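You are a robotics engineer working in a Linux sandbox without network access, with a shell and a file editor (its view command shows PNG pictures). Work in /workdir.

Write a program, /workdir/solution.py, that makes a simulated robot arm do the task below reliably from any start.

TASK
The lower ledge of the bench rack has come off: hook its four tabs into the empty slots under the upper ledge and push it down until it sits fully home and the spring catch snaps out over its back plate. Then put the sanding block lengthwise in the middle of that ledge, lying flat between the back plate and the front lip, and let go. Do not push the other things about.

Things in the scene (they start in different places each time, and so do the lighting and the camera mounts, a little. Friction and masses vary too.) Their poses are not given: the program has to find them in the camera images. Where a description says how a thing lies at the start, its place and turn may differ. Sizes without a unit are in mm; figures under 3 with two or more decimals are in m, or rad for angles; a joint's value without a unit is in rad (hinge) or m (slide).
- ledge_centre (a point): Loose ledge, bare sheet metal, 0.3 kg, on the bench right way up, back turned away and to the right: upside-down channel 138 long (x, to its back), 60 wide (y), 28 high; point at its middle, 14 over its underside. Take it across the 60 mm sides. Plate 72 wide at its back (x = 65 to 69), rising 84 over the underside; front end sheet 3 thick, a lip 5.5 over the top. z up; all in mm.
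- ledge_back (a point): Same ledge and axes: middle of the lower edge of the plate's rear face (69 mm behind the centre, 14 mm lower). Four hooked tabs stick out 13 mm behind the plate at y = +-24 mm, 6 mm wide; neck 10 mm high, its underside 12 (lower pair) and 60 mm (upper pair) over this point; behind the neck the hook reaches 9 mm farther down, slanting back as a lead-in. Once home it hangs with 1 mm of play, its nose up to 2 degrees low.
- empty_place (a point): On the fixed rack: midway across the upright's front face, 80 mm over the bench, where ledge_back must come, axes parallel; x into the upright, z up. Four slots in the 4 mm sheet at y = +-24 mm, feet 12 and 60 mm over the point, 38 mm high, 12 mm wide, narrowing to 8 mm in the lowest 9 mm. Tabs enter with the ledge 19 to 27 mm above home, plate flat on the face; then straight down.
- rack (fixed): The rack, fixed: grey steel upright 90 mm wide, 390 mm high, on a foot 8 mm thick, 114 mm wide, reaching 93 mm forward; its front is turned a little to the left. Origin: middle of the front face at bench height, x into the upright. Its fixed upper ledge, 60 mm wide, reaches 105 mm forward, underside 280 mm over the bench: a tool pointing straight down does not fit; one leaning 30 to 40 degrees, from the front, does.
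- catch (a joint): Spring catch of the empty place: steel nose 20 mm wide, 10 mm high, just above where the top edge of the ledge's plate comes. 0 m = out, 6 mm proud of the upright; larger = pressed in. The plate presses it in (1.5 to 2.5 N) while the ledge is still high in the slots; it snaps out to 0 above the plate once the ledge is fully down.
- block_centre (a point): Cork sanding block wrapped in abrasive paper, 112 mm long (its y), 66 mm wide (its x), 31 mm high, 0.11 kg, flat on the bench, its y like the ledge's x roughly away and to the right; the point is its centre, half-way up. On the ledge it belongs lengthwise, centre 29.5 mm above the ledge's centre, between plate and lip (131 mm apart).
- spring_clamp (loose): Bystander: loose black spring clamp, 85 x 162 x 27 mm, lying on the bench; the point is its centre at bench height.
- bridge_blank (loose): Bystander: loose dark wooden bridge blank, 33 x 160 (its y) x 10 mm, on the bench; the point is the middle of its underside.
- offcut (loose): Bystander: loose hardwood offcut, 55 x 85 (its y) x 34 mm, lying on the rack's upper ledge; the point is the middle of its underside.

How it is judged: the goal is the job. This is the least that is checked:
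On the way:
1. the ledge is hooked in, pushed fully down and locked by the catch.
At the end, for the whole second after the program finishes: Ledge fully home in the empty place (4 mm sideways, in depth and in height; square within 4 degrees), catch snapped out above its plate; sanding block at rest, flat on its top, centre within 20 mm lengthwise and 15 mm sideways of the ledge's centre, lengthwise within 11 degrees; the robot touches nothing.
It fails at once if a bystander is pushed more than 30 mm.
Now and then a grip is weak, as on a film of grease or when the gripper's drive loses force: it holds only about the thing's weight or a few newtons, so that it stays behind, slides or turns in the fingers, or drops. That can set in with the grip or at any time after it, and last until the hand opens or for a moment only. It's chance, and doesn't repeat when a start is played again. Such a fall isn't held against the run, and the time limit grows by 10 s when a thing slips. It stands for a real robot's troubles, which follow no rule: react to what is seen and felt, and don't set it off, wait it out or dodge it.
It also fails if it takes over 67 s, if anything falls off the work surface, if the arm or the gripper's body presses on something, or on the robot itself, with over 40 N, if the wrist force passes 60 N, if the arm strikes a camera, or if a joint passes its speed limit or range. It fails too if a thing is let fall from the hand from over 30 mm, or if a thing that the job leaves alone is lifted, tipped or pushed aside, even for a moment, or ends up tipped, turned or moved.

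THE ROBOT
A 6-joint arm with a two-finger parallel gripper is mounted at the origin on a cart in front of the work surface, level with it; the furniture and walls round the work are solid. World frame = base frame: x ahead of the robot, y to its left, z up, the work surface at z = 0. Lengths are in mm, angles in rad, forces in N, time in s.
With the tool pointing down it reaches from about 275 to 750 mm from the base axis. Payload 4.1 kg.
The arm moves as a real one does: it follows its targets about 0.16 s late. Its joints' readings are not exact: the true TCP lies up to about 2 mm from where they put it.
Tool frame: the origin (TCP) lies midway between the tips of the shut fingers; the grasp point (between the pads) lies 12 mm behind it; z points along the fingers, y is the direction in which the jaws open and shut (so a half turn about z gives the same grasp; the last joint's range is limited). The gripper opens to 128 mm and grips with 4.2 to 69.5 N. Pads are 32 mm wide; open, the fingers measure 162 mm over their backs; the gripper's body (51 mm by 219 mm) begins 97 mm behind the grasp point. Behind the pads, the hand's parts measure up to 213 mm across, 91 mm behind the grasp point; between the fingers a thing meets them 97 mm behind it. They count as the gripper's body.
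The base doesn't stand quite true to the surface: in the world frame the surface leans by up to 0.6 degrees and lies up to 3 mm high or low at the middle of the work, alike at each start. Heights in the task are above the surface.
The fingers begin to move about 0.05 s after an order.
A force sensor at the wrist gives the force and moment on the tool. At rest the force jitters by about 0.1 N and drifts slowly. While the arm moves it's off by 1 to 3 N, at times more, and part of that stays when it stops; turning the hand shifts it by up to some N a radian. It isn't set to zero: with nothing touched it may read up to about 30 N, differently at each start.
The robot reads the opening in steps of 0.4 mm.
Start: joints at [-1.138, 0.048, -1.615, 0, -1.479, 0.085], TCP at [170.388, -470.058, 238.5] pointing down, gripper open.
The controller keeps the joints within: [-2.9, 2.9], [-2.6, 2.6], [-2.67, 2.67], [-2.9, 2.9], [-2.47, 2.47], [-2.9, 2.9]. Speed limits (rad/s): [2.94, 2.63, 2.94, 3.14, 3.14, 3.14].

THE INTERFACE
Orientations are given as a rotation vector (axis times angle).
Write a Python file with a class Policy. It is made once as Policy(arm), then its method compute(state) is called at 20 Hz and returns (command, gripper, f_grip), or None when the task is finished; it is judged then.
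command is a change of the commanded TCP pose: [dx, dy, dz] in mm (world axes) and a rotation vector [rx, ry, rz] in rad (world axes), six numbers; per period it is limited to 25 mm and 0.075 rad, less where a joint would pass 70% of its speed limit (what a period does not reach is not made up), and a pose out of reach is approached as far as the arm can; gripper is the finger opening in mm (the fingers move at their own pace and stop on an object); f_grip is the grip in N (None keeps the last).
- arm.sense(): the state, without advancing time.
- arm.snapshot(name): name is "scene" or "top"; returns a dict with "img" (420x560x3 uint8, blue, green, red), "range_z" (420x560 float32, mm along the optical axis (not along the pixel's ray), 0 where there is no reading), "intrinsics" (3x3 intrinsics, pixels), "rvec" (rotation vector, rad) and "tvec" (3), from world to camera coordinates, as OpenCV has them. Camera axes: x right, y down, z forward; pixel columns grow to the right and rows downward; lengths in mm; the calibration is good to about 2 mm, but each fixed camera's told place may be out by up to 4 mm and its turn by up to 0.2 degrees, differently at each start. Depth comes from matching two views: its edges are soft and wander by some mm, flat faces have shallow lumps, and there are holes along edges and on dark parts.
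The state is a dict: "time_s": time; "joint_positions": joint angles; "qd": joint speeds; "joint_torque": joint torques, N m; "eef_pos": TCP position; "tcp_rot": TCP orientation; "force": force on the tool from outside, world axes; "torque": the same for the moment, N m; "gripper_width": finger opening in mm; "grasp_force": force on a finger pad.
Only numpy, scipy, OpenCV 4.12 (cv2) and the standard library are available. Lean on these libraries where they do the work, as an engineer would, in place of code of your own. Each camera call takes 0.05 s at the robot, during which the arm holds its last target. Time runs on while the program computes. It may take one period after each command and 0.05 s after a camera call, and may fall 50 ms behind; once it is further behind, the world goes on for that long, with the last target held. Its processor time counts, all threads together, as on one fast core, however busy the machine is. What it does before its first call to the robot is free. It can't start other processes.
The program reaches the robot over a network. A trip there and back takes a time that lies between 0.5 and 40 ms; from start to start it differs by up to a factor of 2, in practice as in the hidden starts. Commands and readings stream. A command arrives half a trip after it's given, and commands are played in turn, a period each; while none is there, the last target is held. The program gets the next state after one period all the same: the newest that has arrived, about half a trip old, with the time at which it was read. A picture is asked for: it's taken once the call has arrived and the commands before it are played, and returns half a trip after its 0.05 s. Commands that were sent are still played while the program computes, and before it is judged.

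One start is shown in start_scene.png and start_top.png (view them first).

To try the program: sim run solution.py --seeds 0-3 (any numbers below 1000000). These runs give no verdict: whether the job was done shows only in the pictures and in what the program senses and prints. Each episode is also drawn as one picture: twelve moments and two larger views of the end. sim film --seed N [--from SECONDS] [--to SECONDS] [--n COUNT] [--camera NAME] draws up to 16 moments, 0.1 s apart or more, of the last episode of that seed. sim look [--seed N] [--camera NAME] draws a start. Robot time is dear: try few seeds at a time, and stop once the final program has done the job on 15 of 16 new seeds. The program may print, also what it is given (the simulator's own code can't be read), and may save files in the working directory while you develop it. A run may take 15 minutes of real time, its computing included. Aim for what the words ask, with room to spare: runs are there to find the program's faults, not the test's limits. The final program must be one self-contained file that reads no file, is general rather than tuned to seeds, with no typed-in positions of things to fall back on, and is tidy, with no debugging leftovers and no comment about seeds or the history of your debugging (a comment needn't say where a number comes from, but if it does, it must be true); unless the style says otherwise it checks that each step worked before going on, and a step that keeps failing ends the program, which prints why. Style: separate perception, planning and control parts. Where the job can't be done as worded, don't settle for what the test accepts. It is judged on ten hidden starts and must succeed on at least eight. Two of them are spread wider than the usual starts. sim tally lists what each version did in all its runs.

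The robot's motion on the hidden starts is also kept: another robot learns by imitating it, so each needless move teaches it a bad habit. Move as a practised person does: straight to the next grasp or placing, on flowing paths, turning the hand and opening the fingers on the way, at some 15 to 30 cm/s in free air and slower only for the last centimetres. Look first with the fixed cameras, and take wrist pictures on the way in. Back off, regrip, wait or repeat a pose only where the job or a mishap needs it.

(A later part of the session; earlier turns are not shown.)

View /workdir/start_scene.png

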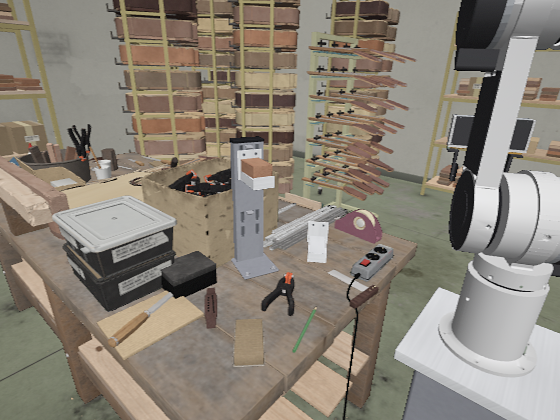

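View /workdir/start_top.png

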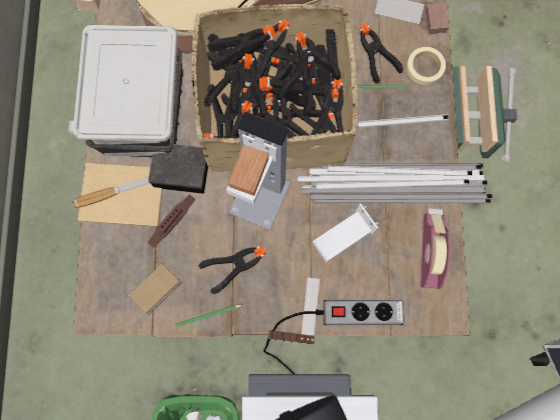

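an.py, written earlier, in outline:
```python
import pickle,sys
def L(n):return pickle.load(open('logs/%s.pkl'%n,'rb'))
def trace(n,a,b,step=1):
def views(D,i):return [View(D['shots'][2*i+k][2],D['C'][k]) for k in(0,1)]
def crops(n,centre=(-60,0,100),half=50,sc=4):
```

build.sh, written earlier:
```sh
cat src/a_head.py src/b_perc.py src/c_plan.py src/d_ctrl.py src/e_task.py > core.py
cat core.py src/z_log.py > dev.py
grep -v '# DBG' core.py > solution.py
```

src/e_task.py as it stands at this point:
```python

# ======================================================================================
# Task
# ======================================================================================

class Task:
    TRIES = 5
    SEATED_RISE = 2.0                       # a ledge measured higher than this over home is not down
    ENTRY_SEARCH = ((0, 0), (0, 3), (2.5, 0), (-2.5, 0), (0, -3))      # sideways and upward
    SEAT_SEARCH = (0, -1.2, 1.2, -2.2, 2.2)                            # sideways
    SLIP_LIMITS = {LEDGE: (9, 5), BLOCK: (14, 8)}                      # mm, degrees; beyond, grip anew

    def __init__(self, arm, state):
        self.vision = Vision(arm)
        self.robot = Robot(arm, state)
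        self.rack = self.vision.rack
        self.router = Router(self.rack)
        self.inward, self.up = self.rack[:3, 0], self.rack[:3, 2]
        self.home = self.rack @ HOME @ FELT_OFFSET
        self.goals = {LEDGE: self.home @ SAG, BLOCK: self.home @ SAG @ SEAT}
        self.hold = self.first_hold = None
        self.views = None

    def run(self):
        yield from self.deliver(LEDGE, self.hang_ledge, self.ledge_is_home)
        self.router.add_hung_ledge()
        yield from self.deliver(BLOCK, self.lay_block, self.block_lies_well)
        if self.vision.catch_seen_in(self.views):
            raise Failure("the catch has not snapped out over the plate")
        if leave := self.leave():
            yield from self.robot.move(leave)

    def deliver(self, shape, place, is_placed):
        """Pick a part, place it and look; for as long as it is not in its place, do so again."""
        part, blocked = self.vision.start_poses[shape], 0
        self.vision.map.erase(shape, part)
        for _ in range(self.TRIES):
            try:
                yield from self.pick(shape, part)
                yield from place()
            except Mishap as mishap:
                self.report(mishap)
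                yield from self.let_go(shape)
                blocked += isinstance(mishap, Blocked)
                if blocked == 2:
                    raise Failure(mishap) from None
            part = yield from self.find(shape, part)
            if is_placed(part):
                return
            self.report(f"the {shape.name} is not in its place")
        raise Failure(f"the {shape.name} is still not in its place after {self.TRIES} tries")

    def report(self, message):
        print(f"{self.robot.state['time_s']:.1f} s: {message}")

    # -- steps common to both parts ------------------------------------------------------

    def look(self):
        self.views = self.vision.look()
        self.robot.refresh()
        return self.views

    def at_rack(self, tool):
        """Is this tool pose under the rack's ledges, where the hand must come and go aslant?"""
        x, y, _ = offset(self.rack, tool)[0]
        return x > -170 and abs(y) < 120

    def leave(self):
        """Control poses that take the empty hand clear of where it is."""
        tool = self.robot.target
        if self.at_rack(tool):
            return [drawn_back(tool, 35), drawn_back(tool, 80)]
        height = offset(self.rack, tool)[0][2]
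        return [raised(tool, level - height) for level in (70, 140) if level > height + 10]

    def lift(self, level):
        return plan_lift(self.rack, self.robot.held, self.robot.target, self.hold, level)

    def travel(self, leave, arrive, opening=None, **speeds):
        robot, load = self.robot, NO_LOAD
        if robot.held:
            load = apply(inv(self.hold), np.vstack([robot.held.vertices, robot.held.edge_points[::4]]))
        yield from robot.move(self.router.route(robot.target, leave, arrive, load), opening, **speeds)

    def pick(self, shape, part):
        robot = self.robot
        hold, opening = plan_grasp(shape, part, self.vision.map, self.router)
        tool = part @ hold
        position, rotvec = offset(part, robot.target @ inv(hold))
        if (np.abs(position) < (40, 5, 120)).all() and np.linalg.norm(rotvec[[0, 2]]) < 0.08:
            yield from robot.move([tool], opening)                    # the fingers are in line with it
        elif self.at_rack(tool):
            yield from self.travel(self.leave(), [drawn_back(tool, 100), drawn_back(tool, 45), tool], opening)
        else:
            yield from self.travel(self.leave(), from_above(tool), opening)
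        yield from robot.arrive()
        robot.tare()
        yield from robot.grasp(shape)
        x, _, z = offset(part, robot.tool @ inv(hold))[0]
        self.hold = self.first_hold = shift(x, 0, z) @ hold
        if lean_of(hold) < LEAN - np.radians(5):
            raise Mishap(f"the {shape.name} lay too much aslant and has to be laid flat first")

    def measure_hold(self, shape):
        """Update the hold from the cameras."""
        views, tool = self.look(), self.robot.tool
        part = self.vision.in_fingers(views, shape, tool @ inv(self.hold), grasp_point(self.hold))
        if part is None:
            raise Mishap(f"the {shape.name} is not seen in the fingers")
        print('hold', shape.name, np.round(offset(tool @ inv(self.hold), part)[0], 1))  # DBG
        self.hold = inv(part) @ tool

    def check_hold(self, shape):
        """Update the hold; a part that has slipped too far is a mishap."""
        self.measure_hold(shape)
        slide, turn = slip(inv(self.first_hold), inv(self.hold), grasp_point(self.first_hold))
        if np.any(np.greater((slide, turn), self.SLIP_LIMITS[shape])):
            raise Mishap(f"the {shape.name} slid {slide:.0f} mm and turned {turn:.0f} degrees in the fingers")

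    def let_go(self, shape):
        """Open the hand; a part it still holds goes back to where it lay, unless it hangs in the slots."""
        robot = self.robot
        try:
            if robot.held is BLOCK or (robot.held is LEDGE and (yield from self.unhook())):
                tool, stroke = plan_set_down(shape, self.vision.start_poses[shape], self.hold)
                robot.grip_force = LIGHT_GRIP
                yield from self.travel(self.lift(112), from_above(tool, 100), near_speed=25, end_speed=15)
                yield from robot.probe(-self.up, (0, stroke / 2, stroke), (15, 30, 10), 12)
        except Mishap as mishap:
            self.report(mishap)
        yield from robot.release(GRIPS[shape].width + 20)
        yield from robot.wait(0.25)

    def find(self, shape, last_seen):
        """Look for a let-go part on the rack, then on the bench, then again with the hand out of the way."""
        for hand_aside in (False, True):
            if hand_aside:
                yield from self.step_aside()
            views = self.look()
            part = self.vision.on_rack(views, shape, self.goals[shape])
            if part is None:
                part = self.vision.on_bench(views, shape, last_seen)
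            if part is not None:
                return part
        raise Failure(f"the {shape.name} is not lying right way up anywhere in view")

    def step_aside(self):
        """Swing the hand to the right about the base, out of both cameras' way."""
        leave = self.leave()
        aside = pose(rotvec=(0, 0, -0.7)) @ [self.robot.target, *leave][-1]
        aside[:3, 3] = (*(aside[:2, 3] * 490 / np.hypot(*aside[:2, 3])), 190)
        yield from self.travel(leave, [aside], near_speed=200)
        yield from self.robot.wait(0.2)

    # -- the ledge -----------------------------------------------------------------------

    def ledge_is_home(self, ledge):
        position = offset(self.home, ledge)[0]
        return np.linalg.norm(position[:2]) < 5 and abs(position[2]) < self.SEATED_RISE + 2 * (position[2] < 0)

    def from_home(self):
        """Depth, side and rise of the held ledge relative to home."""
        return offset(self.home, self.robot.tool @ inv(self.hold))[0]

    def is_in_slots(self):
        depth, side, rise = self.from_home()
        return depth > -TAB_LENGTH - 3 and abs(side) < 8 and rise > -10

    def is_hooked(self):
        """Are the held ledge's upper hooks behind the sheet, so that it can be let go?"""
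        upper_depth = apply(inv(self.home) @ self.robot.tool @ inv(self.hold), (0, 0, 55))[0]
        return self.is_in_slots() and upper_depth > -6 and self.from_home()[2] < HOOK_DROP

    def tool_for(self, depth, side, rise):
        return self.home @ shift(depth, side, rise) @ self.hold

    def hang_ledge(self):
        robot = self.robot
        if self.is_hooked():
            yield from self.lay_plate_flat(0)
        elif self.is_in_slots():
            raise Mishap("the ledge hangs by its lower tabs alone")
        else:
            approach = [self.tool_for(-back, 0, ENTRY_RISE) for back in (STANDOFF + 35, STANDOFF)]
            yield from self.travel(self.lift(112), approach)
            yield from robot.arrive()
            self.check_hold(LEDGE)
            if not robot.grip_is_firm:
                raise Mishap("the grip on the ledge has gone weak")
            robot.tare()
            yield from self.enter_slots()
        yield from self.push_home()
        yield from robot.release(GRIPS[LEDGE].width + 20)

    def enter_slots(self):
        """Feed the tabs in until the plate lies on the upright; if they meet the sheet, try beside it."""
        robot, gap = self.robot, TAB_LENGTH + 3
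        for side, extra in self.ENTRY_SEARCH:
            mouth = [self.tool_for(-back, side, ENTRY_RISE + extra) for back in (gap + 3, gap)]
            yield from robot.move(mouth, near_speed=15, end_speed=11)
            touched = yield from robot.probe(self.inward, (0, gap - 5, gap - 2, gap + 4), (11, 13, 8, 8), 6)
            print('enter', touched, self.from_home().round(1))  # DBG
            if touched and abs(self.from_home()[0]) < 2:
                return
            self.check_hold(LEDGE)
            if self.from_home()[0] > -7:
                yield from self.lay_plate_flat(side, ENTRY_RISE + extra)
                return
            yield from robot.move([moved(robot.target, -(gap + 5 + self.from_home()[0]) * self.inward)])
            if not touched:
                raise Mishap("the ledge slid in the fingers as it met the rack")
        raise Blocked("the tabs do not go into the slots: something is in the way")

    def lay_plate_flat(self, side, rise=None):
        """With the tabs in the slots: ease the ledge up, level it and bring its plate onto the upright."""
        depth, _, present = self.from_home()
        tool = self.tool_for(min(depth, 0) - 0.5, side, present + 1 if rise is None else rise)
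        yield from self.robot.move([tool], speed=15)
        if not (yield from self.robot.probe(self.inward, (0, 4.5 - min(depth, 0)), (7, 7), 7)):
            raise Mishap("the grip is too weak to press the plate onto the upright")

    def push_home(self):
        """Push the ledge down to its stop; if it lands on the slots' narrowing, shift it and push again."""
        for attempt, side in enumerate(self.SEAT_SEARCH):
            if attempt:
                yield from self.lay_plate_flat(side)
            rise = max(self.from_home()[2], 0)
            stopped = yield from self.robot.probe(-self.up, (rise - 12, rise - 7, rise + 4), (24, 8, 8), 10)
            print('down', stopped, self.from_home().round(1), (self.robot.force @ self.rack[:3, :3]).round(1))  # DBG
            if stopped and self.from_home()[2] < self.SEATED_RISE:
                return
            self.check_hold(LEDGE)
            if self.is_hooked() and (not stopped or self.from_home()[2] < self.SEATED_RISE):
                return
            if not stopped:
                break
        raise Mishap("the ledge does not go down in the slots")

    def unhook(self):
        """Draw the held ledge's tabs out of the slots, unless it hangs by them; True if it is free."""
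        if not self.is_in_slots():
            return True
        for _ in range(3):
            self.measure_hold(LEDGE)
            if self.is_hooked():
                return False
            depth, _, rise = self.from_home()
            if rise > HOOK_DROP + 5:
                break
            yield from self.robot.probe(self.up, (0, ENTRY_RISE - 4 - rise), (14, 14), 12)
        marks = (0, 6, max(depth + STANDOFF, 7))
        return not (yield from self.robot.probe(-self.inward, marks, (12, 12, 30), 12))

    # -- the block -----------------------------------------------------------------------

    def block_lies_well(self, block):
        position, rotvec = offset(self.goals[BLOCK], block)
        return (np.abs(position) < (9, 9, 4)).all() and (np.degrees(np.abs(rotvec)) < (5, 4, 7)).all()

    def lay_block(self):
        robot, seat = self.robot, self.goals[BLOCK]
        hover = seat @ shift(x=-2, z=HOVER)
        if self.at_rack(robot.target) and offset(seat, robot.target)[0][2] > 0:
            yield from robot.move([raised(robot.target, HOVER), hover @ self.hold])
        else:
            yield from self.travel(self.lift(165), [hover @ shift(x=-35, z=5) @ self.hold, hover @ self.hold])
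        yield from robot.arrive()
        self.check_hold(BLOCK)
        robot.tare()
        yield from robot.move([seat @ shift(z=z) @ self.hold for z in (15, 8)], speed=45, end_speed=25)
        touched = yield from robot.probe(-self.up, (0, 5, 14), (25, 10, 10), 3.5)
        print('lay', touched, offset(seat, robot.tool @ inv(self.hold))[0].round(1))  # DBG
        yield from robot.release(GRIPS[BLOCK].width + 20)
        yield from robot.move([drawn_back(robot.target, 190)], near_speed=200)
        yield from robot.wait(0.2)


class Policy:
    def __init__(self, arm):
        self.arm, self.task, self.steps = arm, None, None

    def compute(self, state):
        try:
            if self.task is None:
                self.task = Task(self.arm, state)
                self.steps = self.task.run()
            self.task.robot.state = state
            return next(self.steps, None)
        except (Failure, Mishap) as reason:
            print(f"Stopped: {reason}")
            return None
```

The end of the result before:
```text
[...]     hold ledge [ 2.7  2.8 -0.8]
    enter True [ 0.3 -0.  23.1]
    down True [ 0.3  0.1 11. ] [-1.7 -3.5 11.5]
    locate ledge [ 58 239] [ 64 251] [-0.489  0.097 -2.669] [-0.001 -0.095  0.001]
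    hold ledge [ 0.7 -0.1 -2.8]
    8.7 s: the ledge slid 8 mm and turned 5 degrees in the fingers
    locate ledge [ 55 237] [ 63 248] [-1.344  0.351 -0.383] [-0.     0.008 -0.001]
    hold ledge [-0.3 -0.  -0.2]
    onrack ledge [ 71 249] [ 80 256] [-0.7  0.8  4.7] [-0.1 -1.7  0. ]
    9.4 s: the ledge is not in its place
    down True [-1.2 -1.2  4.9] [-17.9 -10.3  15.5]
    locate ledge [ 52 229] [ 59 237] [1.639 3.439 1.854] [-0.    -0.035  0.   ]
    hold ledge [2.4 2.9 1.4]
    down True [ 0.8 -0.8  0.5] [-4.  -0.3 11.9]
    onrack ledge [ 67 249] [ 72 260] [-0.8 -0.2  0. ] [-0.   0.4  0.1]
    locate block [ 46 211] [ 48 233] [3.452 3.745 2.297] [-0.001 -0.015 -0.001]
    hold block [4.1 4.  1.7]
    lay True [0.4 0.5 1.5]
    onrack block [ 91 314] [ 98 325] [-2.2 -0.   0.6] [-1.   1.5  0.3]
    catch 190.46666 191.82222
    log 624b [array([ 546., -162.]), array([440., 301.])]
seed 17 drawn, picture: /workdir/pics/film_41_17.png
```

```bash
cd /workdir; python3 an.py 43fa 6.6 9.9 ; python3 -c "
from an import *
for n in '43fa d008 8e34 077c adb2'.split():descent(n)"
```

```text
6.64 [-12.   -0.4  21.8] [-14.7  -0.5  22. ] [-0. -0. -0.] [0. 0. 0.] [0. 0. 0.] 59.6 60 ledge
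6.69 [-11.5  -0.4  21.8] [-14.1  -0.3  22.2] [ 0. -0.  0.] [ 0.  -0.6  0.2] [-0.  -0.1  0. ] 59.6 60 ledge
6.74 [-10.9  -0.4  21.8] [-13.6  -0.3  22.2] [ 0. -0.  0.] [-0.3 -0.4  0.2] [-0.1  0.  -0. ] 59.6 60 ledge
6.79 [-10.3  -0.4  21.8] [-13.   -0.3  22.2] [ 0. -0.  0.] [-0.3 -0.6  0.2] [-0.   0.  -0.1] 59.6 60 ledge
6.84 [-9.7 -0.4 21.8] [-12.4  -0.3  22.2] [ 0. -0.  0.] [-0.4 -0.4  0.3] [-0. -0. -0.] 59.6 60 ledge
6.89 [-9.1 -0.4 21.8] [-11.8  -0.3  22.1] [ 0. -0.  0.] [-0.3 -0.3  0.2] [ 0.  -0.  -0.1] 59.6 60 ledge
6.94 [-8.4 -0.4 21.8] [-11.2  -0.4  22.1] [-0. -0.  0.] [-0.2 -0.4  0.3] [-0. -0. -0.] 59.6 60 ledge
6.99 [-7.8 -0.4 21.8] [-10.6  -0.4  22. ] [-0. -0.  0.] [-0.4 -0.3 -0.1] [-0.  -0.1 -0. ] 59.6 60 ledge
7.04 [-7.2 -0.4 21.8] [-10.   -0.4  22. ] [-0. -0.  0.] [-0.1 -0.1  0.1] [-0.  -0.  -0.1] 59.6 60 ledge
7.09 [-6.6 -0.4 21.8] [-9.4 -0.5 22. ] [-0. -0.  0.] [-0.4 -0.4 -0.1] [ 0. -0.  0.] 59.6 60 ledge
7.14 [-5.9 -0.4 21.8] [-8.8 -0.5 22. ] [-0. -0.  0.] [ 0.4 -0.7 -0.3] [0. 0. 0.] 59.6 60 ledge
7.19 [-5.3 -0.4 21.8] [-8.1 -0.5 22. ] [-0. -0.  0.] [-0.1 -0.5 -0.3] [ 0.1 -0.1 -0.1] 59.6 60 ledge
7.24 [-4.6 -0.4 21.8] [-7.5 -0.5 22. ] [-0. -0. -0.] [-0.1 -0.5  0. ] [ 0.  -0.  -0.1] 59.6 60 ledge
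7.29 [-4.  -0.4 21.8] [-6.9 -0.5 22.1] [-0. -0. -0.] [-0.1 -0.8  0.2] [-0.1  0.1  0.1] 59.6 60 ledge
7.34 [-3.5 -0.4 21.8] [-6.3 -0.5 22. ] [-0. -0. -0.] [-0.3 -0.4  0.5] [-0.1  0.2 -0.1] 59.6 60 ledge
7.39 [-2.9 -0.4 21.8] [-5.6 -0.5 22. ] [-0. -0. -0.] [-0.5 -0.3  0.3] [-0.1  0.1 -0. ] 59.6 60 ledge
7.44 [-2.5 -0.4 21.8] [-5.  -0.4 22. ] [ 0. -0. -0.] [-2.2 -0.3  0.2] [-0.1  2.1 -0. ] 59.6 60 ledge
7.49 [-2.  -0.4 21.8] [-4.4 -0.4 22. ] [-0. -0. -0.] [-2.  -0.3  0.9] [-0.2  1.8  0. ] 59.6 60 ledge
7.54 [-1.6 -0.4 21.8] [-3.9 -0.4 22. ] [-0. -0.  0.] [-2.2 -0.5  0.7] [-0.   1.7  0.1] 59.6 60 ledge
7.59 [-1.2 -0.4 21.8] [-3.3 -0.4 21.9] [-0. -0. -0.] [-2.4 -0.4  0.6] [0.  1.8 0.1] 59.6 60 ledge
7.64 [-0.8 -0.4 21.8] [-2.8 -0.5 21.9] [-0. -0. -0.] [-2.2 -0.6  0.5] [0.  1.9 0.1] 59.6 60 ledge
7.69 [-0.4 -0.4 21.8] [-2.4 -0.4 21.9] [-0. -0. -0.] [-1.9 -0.6  0.4] [0.  2.2 0.2] 59.6 60 ledge
7.74 [-0.  -0.4 21.8] [-1.9 -0.4 21.9] [ 0. -0. -0.] [-2.  -0.5  0.5] [0.1 2.4 0.3] 59.6 60 ledge
7.79 [ 0.4 -0.4 21.8] [-1.5 -0.4 21.9] [-0. -0. -0.] [-2.3 -0.2  0.1] [0.2 2.5 0.4] 59.6 60 ledge
7.84 [ 0.8 -0.4 21.8] [-1.1 -0.4 21.9] [ 0. -0.  0.] [-2.2 -0.2  0.3] [0.2 2.8 0.5] 59.6 60 ledge
7.89 [ 1.2 -0.4 21.8] [-0.7 -0.4 21.9] [ 0. -0.  0.] [-2.6 -0.3 -0.2] [0.4 3.  0.6] 59.6 60 ledge
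7.94 [ 1.6 -0.4 21.8] [-0.3 -0.4 21.9] [ 0. -0.  0.] [-2.6 -0.3  0.3] [0.2 3.6 0.5] 59.6 60 ledge
7.99 [ 2.  -0.4 21.8] [ 0.1 -0.5 22. ] [-0. -0.  0.] [-6.1  0.2 -2.8] [1.4 8.3 0.5] 59.6 60 ledge
8.04 [ 2.4 -0.4 21.8] [ 0.6 -0.5 22. ] [-0. -0.  0.] [-2.3 -0.5  0.1] [0.3 2.5 0.4] 59.6 60 ledge
8.09 [ 2.8 -0.4 21.8] [ 1.  -0.5 22. ] [-0. -0. -0.] [-2.4 -0.2  0.3] [-0.   2.8  0.2] 59.6 60 ledge
8.14 [ 1.  -0.4 21.8] [ 1.4 -0.5 22. ] [-0. -0.  0.] [-6.8 -0.7  1.3] [-0.8  9.2  0.5] 59.6 60 ledge
8.19 [ 1.  -0.4 20.6] [ 1.6 -0.4 21.9] [-0. -0.  0.] [-15.7  -1.7   2.9] [-2.4 24.3  1.5] 59.6 60 ledge
8.24 [ 1.  -0.4 19.4] [ 1.6 -0.3 21.6] [-0.   0.   0.1] [-15.   -1.4   2.7] [-1.6 23.4  1.9] 59.6 60 ledge
8.29 [ 1.  -0.4 18.2] [ 1.5 -0.3 21.5] [-0.   0.   0.1] [-13.5  -1.    2.4] [-1.  21.1  2.3] 59.6 60 ledge
8.34 [ 1.  -0.4 17. ] [ 1.5 -0.3 21.4] [-0.  0.  0.] [-10.3  -0.9   2. ] [-1.1 15.9  1.5] 59.6 60 ledge
8.39 [ 1.  -0.4 15.8] [ 1.4 -0.2 21.2] [ 0.  0. -0.] [-10.7  -1.2   2.4] [-1.6 15.5  0.9] 59.6 60 ledge
8.44 [ 1.  -0.4 14.6] [ 1.4 -0.  20.7] [ 0.1 -0.  -0. ] [-10.3  -1.    2.7] [-0.9 15.2  1.5] 59.6 60 ledge
8.49 [ 1.  -0.4 13.4] [ 1.4  0.1 19.8] [ 0.1 -0.  -0. ] [-8.4 -0.6  2. ] [-0.3 12.4  1.6] 59.6 60 ledge
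8.54 [ 1.  -0.4 12.2] [ 1.4  0.2 18.7] [ 0.1 -0.   0. ] [-7.  -0.8  1.3] [-0.   9.5  1.4] 59.6 60 ledge
8.59 [ 1.  -0.4 11. ] [ 1.3  0.2 17.5] [ 0.1 -0.   0. ] [-5.3 -0.6  1.8] [-0.1  6.9  1. ] 59.6 60 ledge
8.64 [ 1.  -0.4  9.8] [ 1.3  0.2 16.2] [ 0.1 -0.   0. ] [-4.3 -0.6  1.6] [-0.1  4.7  0.5] 59.6 60 ledge
8.69 [ 1.  -0.4  8.7] [ 1.2  0.3 15. ] [ 0.  -0.1  0. ] [-3.6 -0.4  1. ] [0.  3.8 0.4] 59.6 60 ledge
8.74 [ 1.  -0.4  7.9] [ 1.2  0.2 13.7] [ 0.  -0.1  0. ] [-3.2 -0.5  0.4] [0.1 3.2 0.4] 59.6 60 ledge
8.79 [ 1.  -0.4  7.1] [ 1.2  0.1 12.4] [ 0. -0.  0.] [-2.6 -0.8 -0.1] [0.1 2.6 0.4] 59.6 60 ledge
8.84 [ 1.  -0.4  6.5] [ 1.2 -0.1 11. ] [ 0. -0.  0.] [-2.8 -0.6  0.1] [0.1 2.  0.2] 59.6 60 ledge
8.89 [ 1.  -0.4  6. ] [ 1.1 -0.3  9.8] [-0. -0.  0.] [-2.8 -0.6  0.2] [-0.1  1.9  0.3] 59.6 60 ledge
8.94 [ 1.  -0.4  5.5] [ 1.1 -0.5  8.7] [-0. -0.  0.] [-2.4 -0.6  0.3] [0.  1.9 0.2] 59.6 60 ledge
8.99 [ 1.  -0.4  5.1] [ 1.  -0.6  7.7] [-0. -0.  0.] [-2.3 -0.3  0.6] [-0.   1.9  0.2] 59.6 60 ledge
9.04 [ 1.  -0.4  4.7] [ 1.  -0.6  7. ] [-0. -0.  0.] [-1.9 -0.3  0.3] [-0.1  1.9  0.2] 59.6 60 ledge
9.09 [ 1.  -0.4  4.3] [ 1.  -0.5  6.5] [-0. -0. -0.] [-1.7 -0.7  0.6] [-0.   1.9  0.2] 59.6 60 ledge
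9.14 [ 1.  -0.4  3.9] [ 1.  -0.5  6.1] [-0. -0. -0.] [-1.8 -0.3  0.6] [-0.1  1.8  0.1] 59.6 60 ledge
9.19 [ 1.  -0.4  3.5] [ 1.1 -0.4  5.7] [ 0. -0. -0.] [-2.  -0.5  0.3] [-0.   1.8  0.1] 59.6 60 ledge
9.24 [ 1.  -0.4  3.1] [ 1.1 -0.3  5.4] [ 0. -0.  0.] [-1.9 -0.7  0.4] [0.  1.7 0.1] 59.6 60 ledge
9.29 [ 1.  -0.4  2.7] [ 1.1 -0.3  5. ] [ 0. -0.  0.] [-1.9 -0.7 -0.1] [0.1 1.8 0.2] 59.6 60 ledge
9.34 [ 1.  -0.4  2.3] [ 1.1 -0.3  4.7] [ 0. -0.  0.] [-1.7 -0.7 -0.3] [0.1 1.9 0.1] 59.6 60 ledge
9.39 [ 1.  -0.4  1.9] [ 1.  -0.3  4.2] [ 0. -0. -0.] [-1.9 -0.8 -0.1] [0.1 2.1 0.3] 59.6 60 ledge
9.44 [ 1.  -0.4  1.5] [ 1.  -0.4  3.7] [ 0. -0. -0.] [-1.8 -0.7 -0.2] [-0.   2.4  0.1] 59.6 60 ledge
9.49 [ 1.  -0.4  1.1] [ 1.  -0.4  3.2] [ 0. -0. -0.] [-1.7 -0.8 -0.5] [0.1 2.8 0.1] 59.6 60 ledge
9.54 [ 1.  -0.4  0.7] [ 1.  -0.5  2.8] [ 0. -0. -0.] [-2.2 -0.3 -0.7] [0.  3.1 0.1] 59.6 60 ledge
9.59 [ 1.  -0.4  0.3] [ 0.9 -0.5  2.3] [-0. -0. -0.] [-1.9 -0.4 -1. ] [0.  3.4 0. ] 59.6 60 ledge
9.64 [ 1.  -0.4 -0.1] [ 1.  -0.5  1.9] [-0. -0. -0.] [-1.6 -0.1 -0.9] [-0.1  2.3  0.1] 59.6 60 ledge
9.69 [ 1.  -0.4 -0.5] [ 1.  -0.5  1.5] [-0. -0. -0.] [-1.1 -0.4 -0.4] [-0.2  1.1  0.2] 59.6 60 ledge
9.74 [ 1.  -0.4 -0.9] [ 1.1 -0.5  1.3] [-0. -0.  0.] [-1.7 -0.9  1.9] [-1.2 -1.4 -0.3] 59.6 60 ledge
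9.79 [ 1.  -0.4 -1.3] [ 1.2 -0.5  1.1] [-0.  -0.1  0. ] [-5.7 -2.1  5.8] [-3.6  0.1 -0.9] 59.6 60 ledge
9.84 [ 1.  -0.4 -1.7] [ 1.2 -0.5  0.9] [-0.  -0.1  0. ] [-10.2  -3.    9.7] [-5.9  1.7 -1.1] 59.6 60 ledge
9.89 [ 1.  -0.4  1.1] [ 1.3 -0.5  0.7] [-0.  -0.1  0. ] [-15.6  -4.2  14.2] [-7.9  4.6 -1.3] 59.6 60 ledge
43fa y0.6 F-4,-0,2 L0.20 Y23| y0.1 F-2,-0,0 L0.11 Y21| y-0.1 F-1,-0,1 L0.24 Y45| y0.0 F-1,-0,-0 L0.16 Y38| y-0.1 F-15,-4,14 L0.19 Y34|
d008 y0.7 F-6,-0,1 L0.12 Y-4| y0.4 F-2,-0,0 L0.13 Y22| y0.0 F-2,-0,-0 L0.10 Y9| y-0.0 F-2,0,-1 L0.11 Y-7| y0.0 F-3,-0,-0 L0.08 Y-5|
8e34 y-1.5 F-0,0,0 L0.10 Y-78| y-1.6 F-0,0,0 L-0.15 Y-26| y-1.1 F-1,1,0 L-0.00 Y60| y-1.4 F-0,2,1 L-0.16 Y120| y-1.5 F-3,2,2 L0.16 Y6| y-1.8 F-5,1,1 L0.17 Y13|
077c y0.6 F-3,0,0 L0.13 Y-34| y0.2 F-2,1,-0 L0.08 Y-84| y-0.1 F-2,-0,0 L0.13 Y-18| y-0.0 F-3,1,-1 L0.08 Y-58| y-0.2 F-2,0,-4 L0.11 Y-49| y-0.0 F-5,-0,5 L0.17 Y-57|
adb2 y0.7 F-4,-0,-0 L0.12 Y28| y0.2 F-3,1,-0 L0.07 Y-51| y-0.1 F-2,0,-0 L0.09 Y3| y0.1 F-2,-0,-0 L0.09 Y16| y-0.2 F-2,0,-2 L0.13 Y-26| y0.0 F-0,0,0 L0.53 Y-48|
```

```bash
cd /workdir; python3 - <<'E'
s=open('src/e_task.py').read()
s=s.replace("(24, 8, 8), 10)","(24, 8, 7), 13)")
s=s.replace("return self.home @ shift(depth, side, rise) @ self.hold","return self.home @ pose((depth, side, rise), (0, self.PAD_SAG, 0)) @ self.hold")
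s=s.replace("    ENTRY_SEARCH","    PAD_SAG = 0.007                         # the pads let the ledge's nose droop by about this much\n    ENTRY_SEARCH",1)
s=s.replace('''            if is_placed(part):
                return
''','''            if is_placed(part):
                position, rotvec = offset(self.goals[shape], part)
                self.report(f"the {shape.name} is in its place, within {np.abs(position).max():.1f} mm "
                            f"and {np.degrees(np.abs(rotvec).max()):.1f} degrees")
                return
''')
open('src/e_task.py','w').write(s)
E
sh build.sh; sim run dev.py --seeds 20-27 | grep -v "printed:\|drawn\|hold \|in its place,"
```

```text
seed 20: ran (21.15 s, 0.76 s of it while the program computed)
  peaks (forces smoothed over 0.04 s; joint_speed as a share of its limit): {'wrist_N': 26.57, 'joint_speed': 0.37}
    {'ledge': (array([126, 461]), array([161, 482])), 'block': (array([ 71, 378]), array([112, 401])), 'rack': (array([180, 347]), array([183, 350]))}
    locate ledge [ 68 258] [ 73 273] [-0.497 -3.15   1.372] [-0.001 -0.003 -0.003]
    enter True [ 0.2  0.1 22.9]
    down True [-0.1  0.2 -0.4] [-20.9  -6.   19.5]
    onrack ledge [ 65 251] [ 77 261] [-0.6 -0.2 -0.7] [-0.   0.8  0. ]
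    locate block [ 41 252] [ 52 268] [ 0.52  -2.767 -0.347] [-0.     0.029  0.001]
    lay True [0.2 0.2 0.3]
    onrack block [ 72 294] [ 82 311] [-0.4  2.2  0.9] [-1.3  0.5  0.3]
    catch 196.22223 190.8
    log af3a [array([475., 293.]), array([534., -57.])]
seed 21: ran (21.13 s, 0.71 s of it while the program computed)
  peaks (forces smoothed over 0.04 s; joint_speed as a share of its limit): {'wrist_N': 26.9, 'joint_speed': 0.36}
    {'ledge': (array([155, 461]), array([161, 480])), 'block': (array([ 70, 377]), array([115, 407])), 'rack': (array([172, 355]), array([199, 359]))}
    locate ledge [ 62 227] [ 64 244] [4.277 4.341 2.578] [-0.    -0.022 -0.001]
    enter True [-0.1 -0.  22.6]
    down True [-0.3  0.   0.1] [-20.1  -3.8  17.1]
    onrack ledge [ 69 225] [ 71 238] [ 0.2 -0.9  0.3] [-0.   0.1 -0. ]
    locate block [ 48 190] [ 51 205] [1.253 4.368 0.847] [ 0.     0.033 -0.001]
    lay True [0.4 0.4 1.1]
    onrack block [ 87 305] [ 97 321] [-1.3 -1.4 -0.3] [-0.7 -1.3  1.3]
    catch 184.11111 181.51111
    log 8ad6 [array([473., 303.]), array([ 533., -144.])]
seed 22: ran (19.05 s, 0.43 s of it while the program computed)
  peaks (forces smoothed over 0.04 s; joint_speed as a share of its limit): {'wrist_N': 29.49, 'joint_speed': 0.36}
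    locate ledge [ 61 259] [ 67 273] [-0.189 -0.599  0.281] [-0.001 -0.013 -0.   ]
    enter True [-0.4 -0.  22.7]
    down True [-0.4  0.2 -0.9] [-22.8  -5.1  20.4]
    onrack ledge [ 71 239] [ 71 249] [-1.4  0.3  0.4] [-0.1  0.3  0.1]
    locate block [ 52 200] [ 53 217] [1.638 0.379 2.181] [-0.     0.004  0.001]
    lay True [0.3 0.3 1. ]
    onrack block [ 91 291] [101 304] [-1.6 -0.   0.7] [0.  0.8 0.7]
    catch None 186.7111
    log 4b9b [array([ 553., -169.]), array([394., 353.])]
seed 23: ran (20.26 s, 0.54 s of it while the program computed)
  peaks (forces smoothed over 0.04 s; joint_speed as a share of its limit): {'wrist_N': 21.36, 'joint_speed': 0.36}
    {'ledge': (array([160, 472]), array([161, 482])), 'block': (array([ 60, 367]), array([ 95, 404])), 'rack': (array([205, 335]), array([237, 337]))}
    locate ledge [ 65 285] [ 70 290] [ 0.45  -0.647  1.747] [ 0.    -0.01  -0.002]
    enter True [ 0.4  0.1 22.9]
    down True [0.4 0.1 0.8] [-15.3  -5.4  16.3]
    onrack ledge [ 77 272] [ 87 279] [ 1.  -1.   1.2] [ 0.1 -0.3  0.1]
    locate block [ 40 266] [ 46 275] [-0.219 -0.686  0.879] [0.001 0.016 0.   ]
    lay True [0.2 0.3 1.4]
    onrack block [ 80 313] [ 90 320] [-1.1  2.2  0.7] [0.7 0.9 2.1]
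    catch 194.48889 187.15555
    log fe9d [array([468., 224.]), array([ 481., -100.])]
seed 24: ran (18.48 s, 0.42 s of it while the program computed)
  peaks (forces smoothed over 0.04 s; joint_speed as a share of its limit): {'wrist_N': 23.11, 'joint_speed': 0.41}
    locate ledge [ 54 270] [ 74 283] [2.234 4.367 1.118] [-0.001 -0.021  0.001]
    enter True [-0.1 -0.  22.9]
    down True [-0.   0.4 -1.6] [-15.3  -3.6  19.5]
    onrack ledge [ 68 254] [ 77 265] [-1.4  0.8 -0.4] [-0.1  0.1  0.1]
    locate block [ 45 209] [ 50 232] [2.369 4.618 1.398] [-0.     0.014  0.   ]
    lay True [0.3 0.3 0.4]
    onrack block [ 80 312] [ 88 324] [-0.4  0.7 -0.6] [-1.1  1.1  0.3]
    catch None 193.53334
    log 05ad [array([ 505., -219.]), array([476., 293.])]
seed 25: ran (18.51 s, 0.36 s of it while the program computed)
  peaks (forces smoothed over 0.04 s; joint_speed as a share of its limit): {'wrist_N': 29.59, 'joint_speed': 0.41}
    locate ledge [ 69 254] [ 74 278] [-3.741 -0.521  1.609] [-0.001 -0.01   0.001]
    enter True [-1.9 -0.  22.8]
    down True [-1.5  0.3  0.5] [-19.7  -3.8  24.5]
    onrack ledge [ 70 242] [ 73 253] [-0.5  0.5  0.6] [-0.  -0.7  0. ]
    locate block [ 45 227] [ 51 246] [ 0.553 -1.331  1.669] [-0.     0.017 -0.001]
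    lay True [0.2 0.2 0.9]
    onrack block [ 84 326] [ 95 336] [-0.6 -0.2 -0. ] [-0.9  1.3  0.2]
    catch None 171.77777
    log afd6 [array([ 514., -192.]), array([411., 337.])]
seed 26: ran (21.13 s, 0.68 s of it while the program computed)
  peaks (forces smoothed over 0.04 s; joint_speed as a share of its limit): {'wrist_N': 25.63, 'joint_speed': 0.37}
    {'ledge': (array([161, 463]), array([161, 480])), 'block': (array([ 56, 361]), array([ 93, 405])), 'rack': (array([147, 352]), array([191, 353]))}
    locate ledge [ 58 232] [ 68 243] [3.962 6.174 2.678] [ 0.    -0.015 -0.002]
    enter True [-0.9  0.1 22.7]
    down True [-1.1  0.1  1. ] [-19.6  -4.8  17.5]
    onrack ledge [ 60 240] [ 72 250] [ 1.4 -1.1  1. ] [-0.  -0.7 -0.1]
    locate block [ 33 207] [ 50 224] [1.554 5.914 0.681] [-0.     0.023 -0.   ]
    lay True [0.3 0.4 0.6]
    onrack block [ 71 303] [ 88 327] [-0.5 -4.5  1. ] [-0.1  1.1  0.3]
    catch None 182.22223
    log 6da7 [array([462., 311.]), array([ 516., -165.])]
seed 27: ran (61.73 s, 0.51 s of it while the program computed)
  peaks (forces smoothed over 0.04 s; joint_speed as a share of its limit): {'wrist_N': 24.51, 'joint_speed': 0.4}
    locate ledge [ 70 276] [ 73 292] [-1.259  3.776 -0.17 ] [-0.     0.005 -0.001]
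    enter True [-8.4 -1.  22.7]
    locate ledge [ 57 265] [ 62 271] [-0.515  0.039  0.974] [-0.001 -0.015  0.   ]
    enter True [-10.   -1.3  25.3]
    locate ledge [ 51 255] [ 64 272] [ 0.713 -0.139  1.627] [-0.001 -0.029  0.001]
    enter True [-10.8   1.7  23.1]
    locate ledge [ 55 256] [ 57 267] [-0.312  0.283  0.645] [ 0.    -0.008 -0.   ]
    enter True [-7.2 -3.5 22.6]
    locate ledge [ 50 267] [ 63 284] [ 0.973 -0.009  1.304] [ 0.    -0.019  0.   ]
    down True [-6.3 -1.7  7.7] [-12.3  -4.3  14.5]
    locate ledge [ 58 268] [ 61 281] [0.567 0.188 2.291] [ 0.    -0.031 -0.001]
    down True [-7.3 -1.3  7.6] [-13.7  -6.5  14.6]
    locate ledge [ 57 274] [ 61 284] [ 1.806 -0.261  3.067] [ 0.    -0.042 -0.001]
    down True [-6.4 -1.   8.4] [-15.  -11.1  13.6]
    locate ledge [ 63 270] [ 64 276] [ 0.135 -0.039  1.097] [-0.    -0.029 -0.002]
    down True [-6.9 -0.9  7.2] [-11.9  -2.2  15.3]
    locate ledge [ 66 269] [ 70 280] [ 0.997 -0.241  2.239] [ 0.    -0.031 -0.002]
    down True [-6.9 -0.6  7.4] [-16.5 -13.1  15.1]
    locate ledge [ 65 264] [ 66 277] [ 0.236 -0.099  2.375] [ 0.    -0.03  -0.002]
    18.4 s: the ledge does not go down in the slots
    locate ledge [ 66 269] [ 67 276] [ 0.481 -0.267  2.279] [ 0.    -0.028 -0.002]
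    locate ledge [ 73 261] [ 73 274] [ 0.394 -0.263  0.546] [-0.    -0.013 -0.001]
    onrack ledge [ 21 137] [122 420] [ 40.    7.6 -25.3] [  7.6 -35.7   2.8]
    search ledge [114 324] [119 327] [ 520.645 -214.114   -1.247] [ 2.00e-03 -1.00e-03 -1.11e+00]
    25.1 s: the ledge is not in its place
    locate ledge [ 68 272] [ 69 281] [-1.831  3.432 -0.175] [-0.     0.009 -0.002]
    enter True [-7.2 -1.  22.7]
    locate ledge [ 61 262] [ 64 270] [-0.34   0.298 -0.381] [-0.    -0.024 -0.001]
    enter True [-7.9 -1.2 25.5]
    locate ledge [ 58 261] [ 64 273] [ 0.034 -0.194  1.64 ] [ 0.    -0.013 -0.001]
    enter True [-9.6  1.6 23.1]
    locate ledge [ 60 259] [ 62 270] [ 0.533 -0.088  2.325] [-0.    -0.036 -0.001]
    enter True [-6.9 -3.4 22.4]
    locate ledge [ 58 263] [ 70 275] [-0.066  0.011 -0.93 ] [ 0.     0.008 -0.   ]
    enter True [-9.  -1.  19.8]
    locate ledge [ 69 259] [ 74 271] [-0.242  0.084 -0.002] [-0.001  0.01  -0.001]
    38.3 s: the tabs do not go into the slots: something is in the way
    locate ledge [ 65 261] [ 73 267] [ 2.799 -0.108 -1.737] [-0.     0.026 -0.   ]
    onrack ledge [ 34 140] [110 412] [ 40.5   5.  -30.2] [ -3.3 -34.    1.4]
    search ledge [117 292] [123 302] [ 520.717 -211.92    -0.806] [-9.000e-03 -1.000e-03 -1.112e+00]
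    43.0 s: the ledge is not in its place
    locate ledge [ 68 273] [ 69 285] [-1.277  3.337 -0.304] [-0.     0.015 -0.001]
    enter True [-7.8 -1.  22.7]
    locate ledge [ 65 265] [ 70 280] [-1.214  0.283  1.296] [-0.   -0.02 -0.  ]
    enter True [-9.7 -1.  25.6]
    locate ledge [ 46 260] [ 58 276] [-0.143  0.188  1.665] [ 0.    -0.024  0.   ]
    enter True [-9.6  1.6 23. ]
    locate ledge [ 58 254] [ 61 268] [-1.232 -0.045  0.693] [-0.    -0.011  0.   ]
    enter True [-7.8 -3.5 22.6]
    locate ledge [ 59 274] [ 65 284] [0.771 0.151 1.367] [-0.001 -0.022  0.001]
    enter True [-9.3 -1.2 19.5]
    locate ledge [ 61 261] [ 65 274] [0.852 0.07  0.429] [-0.    -0.001  0.001]
    55.6 s: the tabs do not go into the slots: something is in the way
    locate ledge [ 58 262] [ 62 273] [3.936 0.113 0.134] [-0.     0.013  0.   ]
    Stopped: the tabs do not go into the slots: something is in the way
    log 821b [array([ 519., -214.]), array([414., 346.])]
8 run
```

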